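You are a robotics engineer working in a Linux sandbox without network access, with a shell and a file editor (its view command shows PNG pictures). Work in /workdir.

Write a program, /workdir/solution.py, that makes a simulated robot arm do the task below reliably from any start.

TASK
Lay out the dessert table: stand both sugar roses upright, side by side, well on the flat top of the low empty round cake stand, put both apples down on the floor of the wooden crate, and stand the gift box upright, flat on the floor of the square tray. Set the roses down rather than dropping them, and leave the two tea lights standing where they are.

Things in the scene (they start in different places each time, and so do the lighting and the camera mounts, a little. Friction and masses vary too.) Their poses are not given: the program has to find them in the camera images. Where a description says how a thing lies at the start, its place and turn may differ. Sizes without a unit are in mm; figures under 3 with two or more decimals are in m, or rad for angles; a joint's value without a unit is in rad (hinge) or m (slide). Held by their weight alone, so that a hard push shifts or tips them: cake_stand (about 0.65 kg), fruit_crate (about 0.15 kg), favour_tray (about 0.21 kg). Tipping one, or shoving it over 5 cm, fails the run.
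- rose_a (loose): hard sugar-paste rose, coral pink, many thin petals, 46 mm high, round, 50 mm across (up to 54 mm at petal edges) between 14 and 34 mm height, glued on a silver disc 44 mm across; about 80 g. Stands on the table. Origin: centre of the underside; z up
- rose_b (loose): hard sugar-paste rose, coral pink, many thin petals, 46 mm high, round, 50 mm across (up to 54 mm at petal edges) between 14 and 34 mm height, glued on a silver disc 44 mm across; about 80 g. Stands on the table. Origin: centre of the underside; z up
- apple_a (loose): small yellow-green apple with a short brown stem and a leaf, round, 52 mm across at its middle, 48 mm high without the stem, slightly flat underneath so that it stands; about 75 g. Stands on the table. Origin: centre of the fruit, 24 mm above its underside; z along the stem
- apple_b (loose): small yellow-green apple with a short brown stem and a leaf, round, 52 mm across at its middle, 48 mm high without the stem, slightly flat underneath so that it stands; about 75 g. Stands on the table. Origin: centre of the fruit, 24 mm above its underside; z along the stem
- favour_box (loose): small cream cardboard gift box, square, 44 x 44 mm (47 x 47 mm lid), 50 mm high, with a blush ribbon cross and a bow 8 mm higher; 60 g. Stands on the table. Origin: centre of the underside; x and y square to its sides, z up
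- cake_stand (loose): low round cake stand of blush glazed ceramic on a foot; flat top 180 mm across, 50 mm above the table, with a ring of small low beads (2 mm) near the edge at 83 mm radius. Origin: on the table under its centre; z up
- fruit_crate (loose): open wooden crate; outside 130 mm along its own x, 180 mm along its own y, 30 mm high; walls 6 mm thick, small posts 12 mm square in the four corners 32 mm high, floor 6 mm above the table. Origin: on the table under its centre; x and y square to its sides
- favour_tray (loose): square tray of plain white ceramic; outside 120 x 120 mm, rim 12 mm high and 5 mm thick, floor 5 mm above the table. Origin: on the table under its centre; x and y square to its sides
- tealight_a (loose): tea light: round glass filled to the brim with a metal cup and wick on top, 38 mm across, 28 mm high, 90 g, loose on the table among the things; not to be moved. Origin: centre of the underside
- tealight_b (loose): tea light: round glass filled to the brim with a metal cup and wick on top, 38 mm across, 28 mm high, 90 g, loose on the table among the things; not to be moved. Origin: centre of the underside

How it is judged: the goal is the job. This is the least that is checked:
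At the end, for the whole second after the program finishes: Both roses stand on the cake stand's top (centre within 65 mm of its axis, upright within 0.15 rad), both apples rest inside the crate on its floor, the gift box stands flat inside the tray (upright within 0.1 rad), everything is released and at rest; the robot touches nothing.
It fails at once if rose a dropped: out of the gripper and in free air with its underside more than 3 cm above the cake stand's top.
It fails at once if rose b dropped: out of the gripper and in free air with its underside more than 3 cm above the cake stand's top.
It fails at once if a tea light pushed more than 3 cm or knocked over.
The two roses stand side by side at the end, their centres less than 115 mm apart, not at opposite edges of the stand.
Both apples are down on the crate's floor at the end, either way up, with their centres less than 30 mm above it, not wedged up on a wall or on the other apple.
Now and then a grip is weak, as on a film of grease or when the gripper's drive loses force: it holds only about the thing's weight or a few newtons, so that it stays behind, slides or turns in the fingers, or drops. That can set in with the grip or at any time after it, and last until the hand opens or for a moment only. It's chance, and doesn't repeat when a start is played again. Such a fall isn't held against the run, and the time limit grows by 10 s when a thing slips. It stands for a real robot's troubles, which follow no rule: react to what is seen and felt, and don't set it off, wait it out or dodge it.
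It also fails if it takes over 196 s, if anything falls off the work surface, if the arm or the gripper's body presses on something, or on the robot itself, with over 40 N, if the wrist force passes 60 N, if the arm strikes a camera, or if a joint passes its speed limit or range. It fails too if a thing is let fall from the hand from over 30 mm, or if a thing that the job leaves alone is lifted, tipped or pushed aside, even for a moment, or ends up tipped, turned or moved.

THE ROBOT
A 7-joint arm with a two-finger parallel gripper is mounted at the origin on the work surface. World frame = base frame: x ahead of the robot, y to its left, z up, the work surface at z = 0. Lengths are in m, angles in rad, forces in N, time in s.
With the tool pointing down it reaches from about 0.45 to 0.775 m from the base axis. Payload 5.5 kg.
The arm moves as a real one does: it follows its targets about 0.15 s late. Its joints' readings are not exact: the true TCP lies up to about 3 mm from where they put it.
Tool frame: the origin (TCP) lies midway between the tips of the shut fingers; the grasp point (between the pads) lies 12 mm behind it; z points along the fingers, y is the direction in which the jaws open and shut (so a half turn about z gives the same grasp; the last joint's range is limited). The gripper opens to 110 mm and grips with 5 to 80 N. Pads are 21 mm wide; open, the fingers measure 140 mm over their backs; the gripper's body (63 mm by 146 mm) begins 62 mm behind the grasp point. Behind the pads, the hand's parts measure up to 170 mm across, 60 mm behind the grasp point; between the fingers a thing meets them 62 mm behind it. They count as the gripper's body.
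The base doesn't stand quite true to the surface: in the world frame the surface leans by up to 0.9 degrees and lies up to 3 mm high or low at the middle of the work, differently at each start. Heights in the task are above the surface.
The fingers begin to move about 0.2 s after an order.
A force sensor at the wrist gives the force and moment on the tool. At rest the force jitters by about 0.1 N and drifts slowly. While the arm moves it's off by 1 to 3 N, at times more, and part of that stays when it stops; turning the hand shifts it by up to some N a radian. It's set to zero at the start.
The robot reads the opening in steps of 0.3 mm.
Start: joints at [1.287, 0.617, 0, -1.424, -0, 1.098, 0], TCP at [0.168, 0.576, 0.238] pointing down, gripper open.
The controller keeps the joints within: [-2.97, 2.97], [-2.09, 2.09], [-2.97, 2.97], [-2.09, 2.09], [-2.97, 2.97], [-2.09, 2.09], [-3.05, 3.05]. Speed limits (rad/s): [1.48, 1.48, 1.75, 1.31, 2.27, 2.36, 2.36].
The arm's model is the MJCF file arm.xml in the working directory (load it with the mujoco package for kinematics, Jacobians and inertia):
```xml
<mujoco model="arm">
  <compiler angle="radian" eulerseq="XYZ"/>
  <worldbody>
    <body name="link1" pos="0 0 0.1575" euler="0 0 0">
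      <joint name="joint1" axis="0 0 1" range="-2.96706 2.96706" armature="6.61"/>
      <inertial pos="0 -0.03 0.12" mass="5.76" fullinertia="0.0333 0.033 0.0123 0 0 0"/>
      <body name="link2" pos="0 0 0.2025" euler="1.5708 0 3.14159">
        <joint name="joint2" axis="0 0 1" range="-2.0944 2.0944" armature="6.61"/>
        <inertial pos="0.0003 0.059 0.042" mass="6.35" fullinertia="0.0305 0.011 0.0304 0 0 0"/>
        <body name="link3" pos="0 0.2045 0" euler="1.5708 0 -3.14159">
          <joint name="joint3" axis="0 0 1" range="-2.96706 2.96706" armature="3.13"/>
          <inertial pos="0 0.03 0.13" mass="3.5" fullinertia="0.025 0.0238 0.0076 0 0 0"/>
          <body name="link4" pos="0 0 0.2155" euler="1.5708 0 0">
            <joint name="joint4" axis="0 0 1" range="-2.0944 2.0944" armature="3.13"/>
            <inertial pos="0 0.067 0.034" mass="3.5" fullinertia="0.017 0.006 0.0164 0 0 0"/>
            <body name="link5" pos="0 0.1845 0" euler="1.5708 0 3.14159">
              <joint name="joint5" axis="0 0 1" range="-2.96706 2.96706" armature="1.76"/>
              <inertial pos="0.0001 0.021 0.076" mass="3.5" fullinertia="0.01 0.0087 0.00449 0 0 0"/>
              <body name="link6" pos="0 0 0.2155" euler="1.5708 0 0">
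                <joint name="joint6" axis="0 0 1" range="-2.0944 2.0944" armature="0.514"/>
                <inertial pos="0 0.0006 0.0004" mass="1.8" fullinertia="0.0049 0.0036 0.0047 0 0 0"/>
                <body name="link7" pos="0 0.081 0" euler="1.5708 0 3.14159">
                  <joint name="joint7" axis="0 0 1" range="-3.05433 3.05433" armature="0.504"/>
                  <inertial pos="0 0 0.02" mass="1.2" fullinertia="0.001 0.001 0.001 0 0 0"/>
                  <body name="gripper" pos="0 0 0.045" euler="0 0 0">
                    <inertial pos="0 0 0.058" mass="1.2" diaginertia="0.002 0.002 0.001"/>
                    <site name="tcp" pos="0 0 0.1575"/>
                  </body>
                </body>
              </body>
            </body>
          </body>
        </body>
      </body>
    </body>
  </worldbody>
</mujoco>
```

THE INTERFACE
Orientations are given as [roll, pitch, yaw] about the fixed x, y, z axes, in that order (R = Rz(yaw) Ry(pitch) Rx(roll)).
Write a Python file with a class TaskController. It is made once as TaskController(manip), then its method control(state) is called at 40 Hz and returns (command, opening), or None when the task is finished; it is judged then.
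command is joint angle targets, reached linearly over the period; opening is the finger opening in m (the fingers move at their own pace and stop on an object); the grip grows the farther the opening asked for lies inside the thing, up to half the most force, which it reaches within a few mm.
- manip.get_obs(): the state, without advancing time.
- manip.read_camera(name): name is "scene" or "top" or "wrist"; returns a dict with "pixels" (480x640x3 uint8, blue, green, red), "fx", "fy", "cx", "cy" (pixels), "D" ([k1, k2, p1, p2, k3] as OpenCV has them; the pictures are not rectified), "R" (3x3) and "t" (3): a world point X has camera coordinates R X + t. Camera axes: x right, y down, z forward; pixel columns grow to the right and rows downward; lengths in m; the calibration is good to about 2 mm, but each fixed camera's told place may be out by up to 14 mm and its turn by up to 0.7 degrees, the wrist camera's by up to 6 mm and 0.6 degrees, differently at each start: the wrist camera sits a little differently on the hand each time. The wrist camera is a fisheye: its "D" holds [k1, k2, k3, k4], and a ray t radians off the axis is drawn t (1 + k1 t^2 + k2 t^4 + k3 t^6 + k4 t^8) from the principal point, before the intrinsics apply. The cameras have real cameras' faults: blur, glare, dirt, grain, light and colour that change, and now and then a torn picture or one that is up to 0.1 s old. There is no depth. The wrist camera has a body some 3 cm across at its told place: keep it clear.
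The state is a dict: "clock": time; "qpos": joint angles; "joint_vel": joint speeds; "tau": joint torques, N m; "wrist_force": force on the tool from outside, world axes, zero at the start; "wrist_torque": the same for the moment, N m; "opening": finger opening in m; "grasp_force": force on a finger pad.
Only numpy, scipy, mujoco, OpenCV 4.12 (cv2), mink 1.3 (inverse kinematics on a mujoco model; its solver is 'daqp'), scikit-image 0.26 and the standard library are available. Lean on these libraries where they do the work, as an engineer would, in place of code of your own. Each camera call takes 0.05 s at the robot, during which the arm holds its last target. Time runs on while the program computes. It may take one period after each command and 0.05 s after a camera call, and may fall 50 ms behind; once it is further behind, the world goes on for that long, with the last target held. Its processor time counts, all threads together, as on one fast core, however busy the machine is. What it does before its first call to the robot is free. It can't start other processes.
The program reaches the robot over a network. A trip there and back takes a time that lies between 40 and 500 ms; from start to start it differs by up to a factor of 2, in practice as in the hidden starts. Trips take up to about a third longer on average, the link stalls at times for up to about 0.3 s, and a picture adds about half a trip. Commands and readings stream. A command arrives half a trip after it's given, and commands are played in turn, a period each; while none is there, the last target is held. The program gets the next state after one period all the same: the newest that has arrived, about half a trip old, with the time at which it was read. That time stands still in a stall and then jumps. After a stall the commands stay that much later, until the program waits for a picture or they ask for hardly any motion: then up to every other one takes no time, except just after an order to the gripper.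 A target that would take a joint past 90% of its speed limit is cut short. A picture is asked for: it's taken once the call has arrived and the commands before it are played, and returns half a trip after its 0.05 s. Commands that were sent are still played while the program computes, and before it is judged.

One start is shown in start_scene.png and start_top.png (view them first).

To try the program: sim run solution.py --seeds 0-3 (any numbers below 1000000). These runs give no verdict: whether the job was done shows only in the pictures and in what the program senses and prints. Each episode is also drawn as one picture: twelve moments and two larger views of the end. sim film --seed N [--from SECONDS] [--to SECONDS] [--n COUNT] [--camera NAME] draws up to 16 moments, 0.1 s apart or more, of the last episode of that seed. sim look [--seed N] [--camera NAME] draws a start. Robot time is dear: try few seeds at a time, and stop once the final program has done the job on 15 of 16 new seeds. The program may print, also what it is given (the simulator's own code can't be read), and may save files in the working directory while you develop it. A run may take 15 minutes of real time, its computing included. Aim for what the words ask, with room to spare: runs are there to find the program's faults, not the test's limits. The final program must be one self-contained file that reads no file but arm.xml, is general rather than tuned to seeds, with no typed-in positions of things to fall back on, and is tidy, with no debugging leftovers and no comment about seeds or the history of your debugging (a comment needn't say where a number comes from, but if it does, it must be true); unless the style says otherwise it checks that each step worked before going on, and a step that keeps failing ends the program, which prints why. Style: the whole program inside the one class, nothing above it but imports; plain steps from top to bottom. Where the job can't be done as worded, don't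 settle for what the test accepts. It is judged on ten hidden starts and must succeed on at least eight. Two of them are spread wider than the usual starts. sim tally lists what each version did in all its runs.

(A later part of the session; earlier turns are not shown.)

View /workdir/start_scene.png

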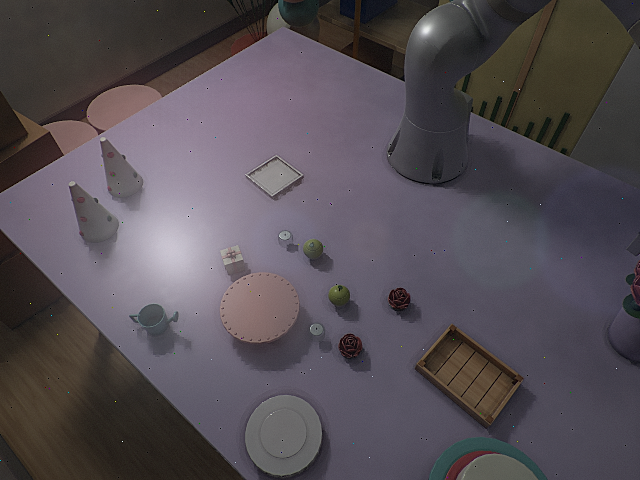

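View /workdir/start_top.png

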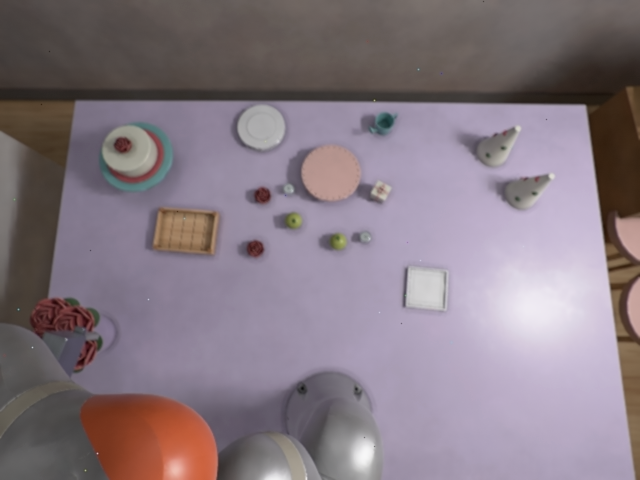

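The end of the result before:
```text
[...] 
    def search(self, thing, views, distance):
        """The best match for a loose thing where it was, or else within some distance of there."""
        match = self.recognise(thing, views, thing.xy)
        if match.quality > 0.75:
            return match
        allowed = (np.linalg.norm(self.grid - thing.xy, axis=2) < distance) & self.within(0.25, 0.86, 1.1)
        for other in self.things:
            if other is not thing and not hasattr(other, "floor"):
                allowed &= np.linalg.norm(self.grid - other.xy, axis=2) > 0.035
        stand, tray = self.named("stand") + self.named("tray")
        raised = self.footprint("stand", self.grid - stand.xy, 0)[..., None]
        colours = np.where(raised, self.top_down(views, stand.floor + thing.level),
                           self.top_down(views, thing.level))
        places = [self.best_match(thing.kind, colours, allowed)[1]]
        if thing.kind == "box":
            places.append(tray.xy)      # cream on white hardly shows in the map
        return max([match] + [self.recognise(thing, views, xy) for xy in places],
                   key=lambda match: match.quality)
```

```bash
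cd /workdir; PYTHONPATH=dev python - <<'EOF'
from ed import Ed
e=Ed()
# automatic radial tilt at the limits of reach
e.between("    def axes(","    def hand_at(",'''    def tilt(self, pose):
        """How far the hand must tilt, on top of its lean, to keep the wrist within the arm's reach."""
        x, y, height, turn, lean = pose
        wrist = np.array([np.hypot(x, y), 0, height]) + self.WRIST * np.array(
            [np.sin(lean) * np.cos(turn), np.sin(lean) * np.sin(turn), np.cos(lean)])
        reach = np.linalg.norm(wrist - self.SHOULDER)
        return (np.clip(reach, *self.REACH) - reach) / self.WRIST

    def axes(self, pose):
        bearing = np.arctan2(pose[1], pose[0])
        return (Rotation.from_euler("ZY", [bearing, self.tilt(pose)])
                * Rotation.from_euler("ZY", [pose[3], np.pi + pose[4]])).as_matrix()

''')
e.rep("    OPEN = 0.110\n","""    SHOULDER = np.array([0, 0, 0.36])
    REACH = (0.423, 0.810)  # from the shoulder to the wrist's centre
    WRIST = 0.2715          # from the wrist's centre to the grasp point
    OPEN = 0.110
""")
e.rep("""            wrist = self.to_world(pose[:3]) - 0.2715 * self.axes(pose)[:, 2]
            if not 0.421 < np.linalg.norm(wrist - [0, 0, 0.36]) < 0.812:
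                continue
""","""            tilt = abs(self.tilt(pose))
            if tilt > 0.12:
                continue
""")
e.rep("cost += 0.0004 * abs(pose[3] - self.pose[3])","cost += 0.12 * tilt + 0.0004 * abs(pose[3] - self.pose[3])")
e.rep("the {thing.kind} or its place is out of reach","the {thing.kind}, or any free place for it, is out of reach")
e.rep('''"crate": [(0, side * y) for side in (-1, 1) for y in (0.038, 0.047, 0.054)],''',
      '''"crate": [(x, side * y) for x in (0, -0.012, 0.012) for side in (-1, 1) for y in (0.038, 0.053)],''')
e.between("            cost = 0.05 * np.linalg.norm(offset)","        return self.rank(thing, choices, (0.008",'''            apart = min((np.linalg.norm(xy - twin.xy) for twin in self.named(thing.kind) if twin is not thing),
                        default=1)
            cost = 0.15 * np.linalg.norm(offset) + max(0.068 - apart, 0) - 0.03 * apart
            if apart > 0.054:
                choices += [(np.array([*xy, height, turn, lean]), cost) for turn in self.turns(xy, yaws)]
''')
# place / carry
e.between("        spot = self.first_reachable(spots, thing)","    def retreat(",'''        origin, spot = self.pose.copy(), self.first_reachable(spots, thing)
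        yield from self.carry(thing, spot.pose)
        blocked = self.lost_at is None and self.pose[2] > spot.pose[2] + self.HEADROOM
        if blocked:
            print(f"Something is in the way of the {thing.kind}; putting it back.")
            yield from self.carry(thing, origin)
        elif self.lost_at is None:
            thing.xy, thing.support, thing.attitude = spot.pose[:2].copy(), goal, np.eye(3)
        self.held = None
        if self.lost_at is None:
            yield from self.set_fingers(spot.opening, 0.06)
        else:
            print(f"The {thing.kind} slipped from the hand.")
            thing.xy = self.lost_at
        return not blocked and self.lost_at is None

    def carry(self, thing, end):
        """Lift the held thing, take it over the end pose and lower it, unless it is lost on the way."""
        bulge, height = self.route(thing, end)
        yield from self.move([*self.pose[:2], height, *self.pose[3:]], speed=0.08)
        yield from self.settle()
        if self.lost_at is None:
            yield from self.lean(0)
            yield from self.move([*end[:2], height, end[3], 0], speed=0.15, bulge=bulge)
            yield from self.lean(end[4])
            yield from self.settle()
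        if self.lost_at is None:
            yield from self.touch_down(end[2])

''')
e.rep('''"""Carry the held thing low over the table and set it down upright, by feel."""''','''"""Set the held thing down upright in its goal; False if it was lost or had to go back."""''')
e.rep("""        if (yield from self.pick(thing)):
            yield from self.place(thing)
        yield from self.retreat()
        yield from self.examine(thing)
""","""        gripped = yield from self.pick(thing)
        placed = gripped and (yield from self.place(thing))
        yield from self.retreat()
        yield from self.examine(thing)
        if gripped and not placed:
            for twin in self.named(thing.kind):
                if twin is not thing and self.in_place(twin):
                    yield from self.examine(twin)       # it may have been bumped, or be in the way
""")
e.rep("        under = self.pose[2] - self.floor_of(thing)\n","        under = self.grip_height\n")
e.rep("        height = self.pose[2] + goal.floor - self.floor_of(thing)\n","        height = goal.floor + self.grip_height\n")
e.rep("end[2] - under, self.floor_of(thing))","end[2] - under, self.pose[2] - under)")
e.rep("                self.held, self.lost_at, self.weakened = thing, None, False\n","                self.held, self.lost_at, self.weakened = thing, None, False\n                self.grip_height = self.pose[2] - self.floor_of(thing)\n")
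e.rep("        self.held = self.lost_at = None\n","        self.held = self.lost_at = self.grip_height = None\n")
# survey validation
e.rep("""        for _ in range(2):
            views = yield from self.survey()
""","""        views = []
        for _ in range(2):
            views += yield from self.survey()
""")
e.rep("""        self.fit(crisp, views, calibrate=True)
""","""        for thing, share in zip(crisp, self.fit(crisp, views, calibrate=True)):
            if hasattr(thing, "floor") and share < 0.6:
                return thing.kind
""")
e.rep("""                score, xy, yaw = self.best_match(name, maps[kind["level"]], free)
""","""                allowed = free if "floor" in kind else free & self.within(0, 0.785, 1.0)
                score, xy, yaw = self.best_match(name, maps[kind["level"]], allowed)
""")
e.rep("if score < 0.15:","if score < 0.12:")
e.rep('''"""Points of a thing's expected outline, their normals, and where its edge is really seen."""''',
'''"""Rows of (point of a thing's expected outline, its normal, the pixel where the edge is
        really seen), and the number of points of the outline that were in sight."""''')
e.rep("return np.zeros((0, 7))","return np.zeros((0, 7)), 0")
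e.rep("""        seen = np.isfinite(step).all(1) & (np.nan_to_num(step).max(1) > 0.2)
""","""        in_sight = np.isfinite(step).all(1)
        seen = in_sight & (np.nan_to_num(step).max(1) > 0.2)
""")
e.rep("* normal][seen]","* normal][seen], in_sight.sum()")
e.between("            edges = [(i, view,","            centres = np",'''            owners, cameras, rows, counts = zip(*[(i, view, *self.outline_in(thing, view, search))
                                                  for i, thing in enumerate(things) for view in views])
            repeats = [len(found) for found in rows]
            if sum(repeats) < 12:
                return np.zeros(len(things))
            owner = np.repeat(owners, repeats)
            stack = SimpleNamespace(**vars(views[0]))
            stack.R = np.repeat([view.R for view in cameras], repeats, 0)
            stack.t = np.repeat([view.t for view in cameras], repeats, 0)
            points, normal, target = np.split(np.vstack(rows), [3, 5], 1)
''')
e.rep("/ (40 * len(views))","/ np.maximum(np.bincount(owners, counts), 40)")
# glare veil
e.rep("""        smooth = cv2.GaussianBlur(shot["pixels"].astype(np.float32), (0, 0), 0.8)
        blue, green, red = cv2.split(np.log(smooth + 4))
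        view.colour = np.dstack([red - green, blue - green])
        hidden = np.ones(green.shape, np.uint8)
""","""        view.picture = cv2.GaussianBlur(shot["pixels"].astype(np.float32), (0, 0), 0.8)
        view.colour = self.chroma(view.picture)
        hidden = np.ones(view.picture.shape[:2], np.uint8)
""")
e.rep("    def make_view(",'''    @staticmethod
    def chroma(picture):
        blue, green, red = cv2.split(np.log(picture + 4))
        return np.dstack([red - green, blue - green])

    def unveiled(self, view, pixels):
        """Colours round a rose, without the glare that lies over it. Its crevices are all but
        black, so whatever light is seen in them is glare."""
        light = cv2.remap(view.picture, pixels.astype(np.float32), None, cv2.INTER_LINEAR) ** 2.2
        glare = 0.85 * np.percentile(light[35:-35, 35:-35], 1, axis=(0, 1))
        return self.chroma(np.maximum(light - glare, 0.1 * glare.mean()) ** (1 / 2.2))

    def make_view(''')
e.rep("""            colours = self.sample(view, self.project(view, patch))
""","""            pixels = self.project(view, patch)
            colours = self.sample(view, pixels)
            if thing.kind == "rose":
                colours = np.where(np.isnan(colours), np.nan, self.unveiled(view, pixels))
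""")
e.save()
EOF
sed -i 's/c.find_all(\[mk(r) for r in rec\[:6\]\])/print(c.find_all([mk(r) for r in rec[:6]]))/; s/        if np.linalg.norm(c.hand_at/        if kind!="rose": continue\n&/' dev/rc.py
cat > dev/fa.py <<'EOF'
import sys,pickle,numpy as np
sys.path.insert(0,'.')
from solution import TaskController as T
np.set_printoptions(precision=2,suppress=True,linewidth=170)
for f in sys.argv[1:]:
    rec=pickle.load(open(f'dev/data/{f}.pkl','rb'))[0][:8 if f[0]=='S' else 6]; c=T(None); V=[c.make_view(r[1],*c.hand_at(r[3]),0.11) for r in rec]
    r=c.find_all(V); sh=c.fit(c.things,V)
    fake=[]
    for k in ('box','tea light'):
        free=c.within(.34,.785,1.0)
        for t in c.things: free&=~c.footprint(t.kind,c.grid-t.xy,t.yaw,.015)
        s,xy,_=c.best_match(k,c.top_down(V,.028),free); fake.append((round(float(s),2),xy.round(2).tolist()))
    cr=c.things[0]; cr.yaw+=np.pi/2; cr.xy=cr.xy+[.025,.025]
    print(f,r,sh,'wrong crate',c.fit([cr],V),fake)
EOF
export OMP_NUM_THREADS=1; python dev/rc.py lying7 lying5 A26 >/tmp/a & python dev/rc.py A0 A1 A3 A5 A27 > /tmp/b & python dev/fa.py S2 S21 S23 S26 A0 A1 A3 A5 A20 A22 A24 A25 A27 lying7 >/tmp/c; wait; cat /tmp/a /tmp/b /tmp/c
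python - <<'EOF'
import pickle,glob,numpy as np,cv2
n=0;out=[]
for f in glob.glob('dev/data/A*.pkl'):
    rec=pickle.load(open(f,'rb'))[0]
    for a,b in zip(rec,rec[1:]):
        if np.allclose(a[3],b[3]):
            A,B=[cv2.blur(x[1]['pixels'].astype('f4'),(5,5)) for x in (a,b)]; B*=A.mean()/B.mean(); n+=1
            out.append((np.percentile(np.abs(A-B),99)/A.mean(),f,a[1]['pixels'],b[1]['pixels']))
out.sort(key=lambda x:-x[0]); print(n,[(round(float(o[0]),2),o[1]) for o in out[:8]])
cv2.imwrite('dev/m.png',np.hstack([np.vstack([np.clip(p*(130/np.median(p[150:250,200:440])),0,255).astype('u1') for p in o[2:]]) for o in out[:3]]))
EOF
```

View /workdir/dev/m.png

```text
lying7
None
A0
None
A1
None
S2 None [0.92 0.99 0.89 0.88 0.83 0.92 0.9  0.88 1.   0.83] wrong crate [0.35] [(0.07, [0.43, -0.17]), (0.09, [0.43, 0.01])]
S21 None [0.99 0.97 0.94 0.98 1.   0.9  0.97 0.93 0.96 0.96] wrong crate [0.43] [(0.06, [0.43, 0.12]), (0.11, [0.74, 0.07])]
S23 None [1.   0.94 0.96 1.   1.   0.99 0.98 0.95 0.99 0.99] wrong crate [0.42] [(0.07, [0.59, -0.19]), (0.27, [0.62, -0.39])]
S26 None [0.97 1.   0.89 1.   0.94 0.97 1.   0.94 0.92 0.97] wrong crate [0.45] [(0.07, [0.47, 0.05]), (0.09, [0.23, -0.29])]
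A0 None [1.   0.98 0.78 1.   1.   0.98 1.   0.85 0.96 0.86] wrong crate [0.47] [(0.21, [0.34, 0.2]), (0.2, [0.47, 0.36])]
A1 None [0.98 1.   0.87 1.   1.   0.99 0.99 0.93 0.96 0.96] wrong crate [0.45] [(0.13, [0.36, 0.11]), (0.13, [0.5, -0.27])]
A3 None [0.98 0.98 0.97 1.   1.   0.94 0.93 0.97 0.97 0.9 ] wrong crate [0.47] [(0.11, [0.54, 0.35]), (0.12, [0.56, 0.34])]
A5 None [0.89 1.   1.   1.   1.   0.96 0.99 0.91 0.99 0.95] wrong crate [0.41] [(0.1, [0.51, -0.05]), (0.02, [0.68, -0.06])]
A20 None [0.99 1.   0.99 1.   1.   0.95 1.   0.96 0.93 0.95] wrong crate [0.43] [(0.15, [0.47, -0.02]), (0.18, [0.43, 0.34])]
A22 None [0.89 0.96 0.96 1.   1.   1.   0.99 0.93 0.86 0.85] wrong crate [0.42] [(0.08, [0.6, 0.21]), (0.09, [0.58, 0.21])]
A24 None [0.93 0.99 0.77 1.   1.   1.   1.   1.   0.94 0.93] wrong crate [0.44] [(0.17, [0.39, 0.1]), (0.13, [0.38, 0.09])]
A25 None [0.91 1.   0.89 1.   1.   0.93 0.98 0.99 0.96 0.97] wrong crate [0.39] [(0.16, [0.53, 0.26]), (0.12, [0.51, 0.26])]
A27 None [1.   0.99 0.99 1.   0.97 0.97 0.92 0.99 0.77 0.94] wrong crate [0.36] [(0.1, [0.44, -0.17]), (0.13, [0.48, -0.26])]
lying7 None [1.   0.99 0.86 1.   1.   1.   0.99 0.95 0.97 0.97] wrong crate [0.44] [(0.12, [0.54, -0.25]), (0.04, [0.59, 0.16])]
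142 [(0.11, 'dev/data/A5.pkl'), (0.1, 'dev/data/A20.pkl'), (0.09, 'dev/data/A5.pkl'), (0.09, 'dev/data/A5.pkl'), (0.09, 'dev/data/A1.pkl'), (0.09, 'dev/data/A22.pkl'), (0.09, 'dev/data/A20.pkl'), (0.09, 'dev/data/A20.pkl')]
Traceback (most recent call last):
  File "/workdir/dev/rc.py", line 18, in <module>
    up=max(x.quality for x in c.dbg2 if x.attitude[2,2]>.5); L=[x for x in c.dbg2 if abs(x.attitude[2,2])<.5] or c.dbg2; ly=max(L,key=lambda x:x.quality)
                              ^^^^^^
AttributeError: 'TaskController' object has no attribute 'dbg2'
Traceback (most recent call last):
  File "/workdir/dev/rc.py", line 18, in <module>
    up=max(x.quality for x in c.dbg2 if x.attitude[2,2]>.5); L=[x for x in c.dbg2 if abs(x.attitude[2,2])<.5] or c.dbg2; ly=max(L,key=lambda x:x.quality)
                              ^^^^^^
AttributeError: 'TaskController' object has no attribute 'dbg2'
```

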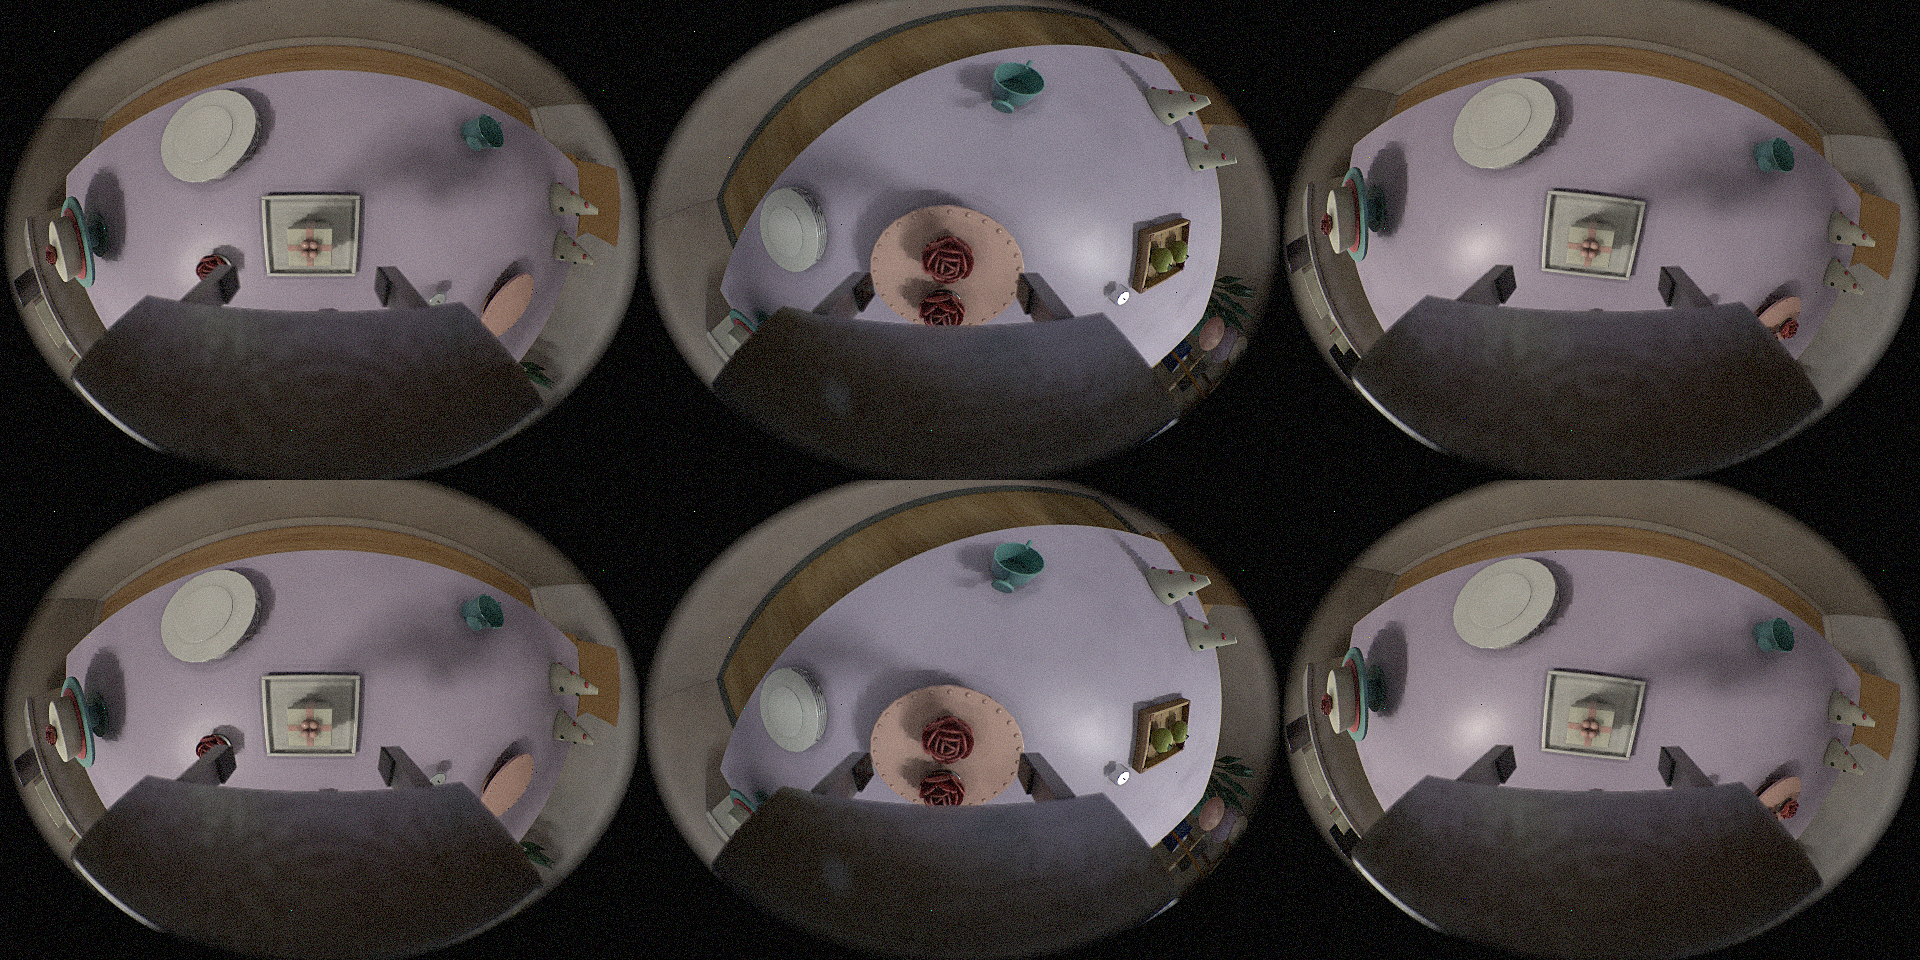

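```bash
cd /workdir; python - <<'EOF'
s=open('dev/rc.py').read()
i=s.index("        up=max("); j=s.index("        t.xy=m.xy")
s=s[:i]+s[j:]
i=s.index("        print('  %-5s")
s=s[:i]+"        print('  %-5s %-6s up %.0f q %.2f margin %.3f yaw %.2f was %.2f fake %.2f'%(kind,e[-1],m.attitude[2,2],m.quality,m.margin,m.yaw,e[4]%(2*np.pi),fake),(m.xy-xy)*1e3)\n"
open('dev/rc.py','w').write(s)
EOF
cat > dev/cr.py <<'EOF'
import sys,pickle,numpy as np,cv2
sys.path.insert(0,'.')
from solution import TaskController as T
for f in sys.argv[1:]:
    rec=pickle.load(open(f'dev/data/{f}.pkl','rb'))[0][:8 if f[0]=='S' else 6]; c=T(None); V=[c.make_view(r[1],*c.hand_at(r[3]),0.11) for r in rec]
    M=c.top_down(V,.028); free=c.within(.34,.81,1.1); s,xy,yaw=c.best_match('crate',M,free); out=[]
    span=np.arange(-52,53)*c.CELL; o=np.dstack(np.meshgrid(span,span)); near=np.linalg.norm(c.grid-xy,axis=2)<.08
    for col,g in (((.15,-.38),1),((.16,-.34),1.4)):
        L=np.minimum(1,g*c.likeness(M,col))
        for y,a in ((yaw,near),(yaw+1.57,near),(yaw,free&~(np.linalg.norm(c.grid-xy,axis=2)<.17))):
            i=c.footprint('crate',o,y); r=c.footprint('crate',o,y,.012)&~i; out.append(round(float(cv2.filter2D(L,-1,i/i.sum()-r/r.sum())[a].max()),2))
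    ins=c.footprint('crate',c.grid-xy,yaw,-.003)
    print(f,out,np.percentile(M[ins],[10,50,90],axis=0).round(2).tolist())
EOF
export OMP_NUM_THREADS=1; python dev/rc.py lying7 lying5 A26 >/tmp/a & python dev/rc.py A0 A1 A3 A5 A27 A20 > /tmp/b & python dev/cr.py S2 S21 S23 S26 A0 A1 A3 A5 A20 A24 >/tmp/c; wait; cat /tmp/a /tmp/b /tmp/c
```

```text
lying7
None
  rose  table  up 0 q 0.82 margin 0.054 yaw 0.52 was 0.52 fake 0.33 [7. 3.]
  rose  table  up 0 q 0.84 margin 0.039 yaw 0.00 was 0.52 fake 0.30 [7. 3.]
  rose  table  up 0 q 0.83 margin 0.099 yaw 0.52 was 0.52 fake 0.58 [6. 3.]
  rose  table  up 0 q 0.83 margin 0.065 yaw 0.39 was 0.52 fake 0.24 [6. 3.]
  rose  stand  up 0 q 0.80 margin 0.211 yaw 3.27 was 3.14 fake 0.34 [3. 2.]
  rose  stand  up 0 q 0.80 margin 0.051 yaw 3.27 was 3.14 fake 0.41 [5. 1.]
  rose  stand  up 0 q 0.81 margin 0.162 yaw 3.14 was 3.14 fake 0.43 [3. 2.]
  rose  stand  up 0 q 0.79 margin 0.034 yaw 3.27 was 3.14 fake 0.34 [6. 2.]
lying5
None
  rose  None   up 1 q 0.85 margin 0.003 yaw 0.00 was 0.52 fake 0.10 [-1.  1.]
  rose  None   up 0 q 0.84 margin 0.031 yaw 1.18 was 0.65 fake 0.11 [-2.  0.]
  rose  stand  up 1 q 0.81 margin 0.057 yaw 0.00 was 0.00 fake 0.15 [-1.  0.]
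A26
None
  rose  None   up 1 q 0.86 margin 0.038 yaw 0.00 was 0.00 fake 0.27 [0. 0.]
  rose  stand  up 1 q 0.65 margin 0.020 yaw 0.00 was 0.00 fake 0.21 [0. 0.]
  rose  stand  up 0 q 0.31 margin 0.002 yaw 5.37 was 3.27 fake 0.31 [3. 1.]
A0
None
A1
None
  rose  None   up 1 q 0.86 margin 0.024 yaw 0.00 was 6.28 fake 0.13 [-1.  0.]
  rose  None   up 1 q 0.86 margin 0.017 yaw 0.00 was 6.28 fake 0.15 [-1.  0.]
  rose  None   up 1 q 0.85 margin 0.021 yaw 0.00 was 6.28 fake 0.11 [-1.  0.]
  rose  stand  up 1 q 0.79 margin 0.041 yaw 0.00 was 0.00 fake 0.10 [0. 0.]
  rose  None   up 1 q 0.83 margin 0.030 yaw 0.00 was 6.28 fake 0.17 [-1.  0.]
  rose  stand  up 1 q 0.79 margin 0.049 yaw 0.00 was 0.00 fake 0.10 [0. 1.]
  rose  stand  up 1 q 0.78 margin 0.048 yaw 0.00 was 0.00 fake 0.11 [ 0. -1.]
A3
None
  rose  None   up 1 q 0.88 margin 0.033 yaw 0.00 was 0.00 fake 0.18 [0. 0.]
  rose  stand  up 1 q 0.86 margin 0.046 yaw 0.00 was 0.00 fake 0.21 [1. 0.]
  rose  None   up 1 q 0.88 margin 0.036 yaw 0.00 was 0.00 fake 0.15 [0. 1.]
  rose  None   up 1 q 0.88 margin 0.035 yaw 0.00 was 0.00 fake 0.16 [0. 1.]
  rose  None   up 1 q 0.88 margin 0.033 yaw 0.00 was 0.00 fake 0.13 [0. 1.]
  rose  stand  up 1 q 0.84 margin 0.051 yaw 0.00 was 0.00 fake 0.18 [0. 0.]
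  rose  stand  up 1 q 0.83 margin 0.049 yaw 0.00 was 0.00 fake 0.20 [0. 1.]
A5
None
  rose  None   up 1 q 0.87 margin 0.038 yaw 0.00 was 0.00 fake 0.09 [-2. -1.]
  rose  stand  up 1 q 0.82 margin 0.059 yaw 0.00 was 6.28 fake 0.18 [-2.  1.]
  rose  None   up 1 q 0.87 margin 0.041 yaw 0.00 was 0.00 fake 0.13 [-1.  0.]
  rose  stand  up 1 q 0.81 margin 0.047 yaw 0.00 was 0.00 fake 0.16 [-2.  1.]
  rose  stand  up 1 q 0.80 margin 0.045 yaw 0.00 was 0.00 fake 0.17 [-2.  1.]
  rose  stand  up 1 q 0.81 margin 0.067 yaw 0.00 was 0.00 fake 0.13 [-2.  1.]
A27
None
  rose  None   up 1 q 0.90 margin 0.023 yaw 0.00 was 0.00 fake 0.17 [1. 0.]
  rose  stand  up 1 q 0.87 margin 0.049 yaw 0.00 was 0.00 fake 0.16 [1. 0.]
  rose  None   up 1 q 0.89 margin 0.023 yaw 0.00 was 0.00 fake 0.08 [ 1. -1.]
  rose  stand  up 1 q 0.85 margin 0.021 yaw 0.00 was 0.00 fake 0.13 [0. 0.]
  rose  stand  up 1 q 0.85 margin 0.027 yaw 0.00 was 0.00 fake 0.19 [0. 0.]
A20
None
  rose  None   up 1 q 0.88 margin 0.038 yaw 0.00 was 0.00 fake 0.10 [0. 0.]
  rose  stand  up 1 q 0.81 margin 0.049 yaw 0.00 was 0.00 fake 0.11 [0. 0.]
  rose  None   up 1 q 0.88 margin 0.041 yaw 0.00 was 0.00 fake 0.07 [-1.  0.]
  rose  stand  up 1 q 0.86 margin 0.062 yaw 0.00 was 0.00 fake 0.12 [0. 0.]
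  rose  stand  up 1 q 0.81 margin 0.052 yaw 0.00 was 0.00 fake 0.18 [-1.  1.]
S2 [0.82, 0.5, 0.23, 0.8, 0.52, 0.46] [[0.1, -0.36], [0.12, -0.34], [0.15, -0.25]]
S21 [0.77, 0.54, 0.3, 0.74, 0.56, 0.55] [[0.12, -0.45], [0.15, -0.4], [0.2, -0.37]]
S23 [0.67, 0.52, 0.24, 0.68, 0.55, 0.48] [[0.08, -0.42], [0.09, -0.38], [0.14, -0.37]]
S26 [0.8, 0.47, 0.04, 0.87, 0.51, 0.13] [[0.07, -0.32], [0.1, -0.28], [0.12, -0.2]]
A0 [0.8, 0.51, 0.26, 0.76, 0.53, 0.51] [[0.14, -0.35], [0.15, -0.33], [0.17, -0.3]]
A1 [0.83, 0.52, 0.28, 0.81, 0.53, 0.53] [[0.11, -0.42], [0.13, -0.39], [0.19, -0.37]]
A3 [0.76, 0.54, 0.3, 0.73, 0.55, 0.55] [[0.11, -0.44], [0.13, -0.38], [0.2, -0.36]]
A5 [0.73, 0.51, 0.32, 0.7, 0.54, 0.58] [[0.08, -0.47], [0.1, -0.35], [0.21, -0.31]]
A20 [0.71, 0.51, 0.29, 0.7, 0.54, 0.54] [[0.1, -0.45], [0.12, -0.39], [0.18, -0.36]]
A24 [0.68, 0.48, 0.28, 0.67, 0.54, 0.54] [[0.07, -0.41], [0.1, -0.36], [0.3, -0.33]]
```

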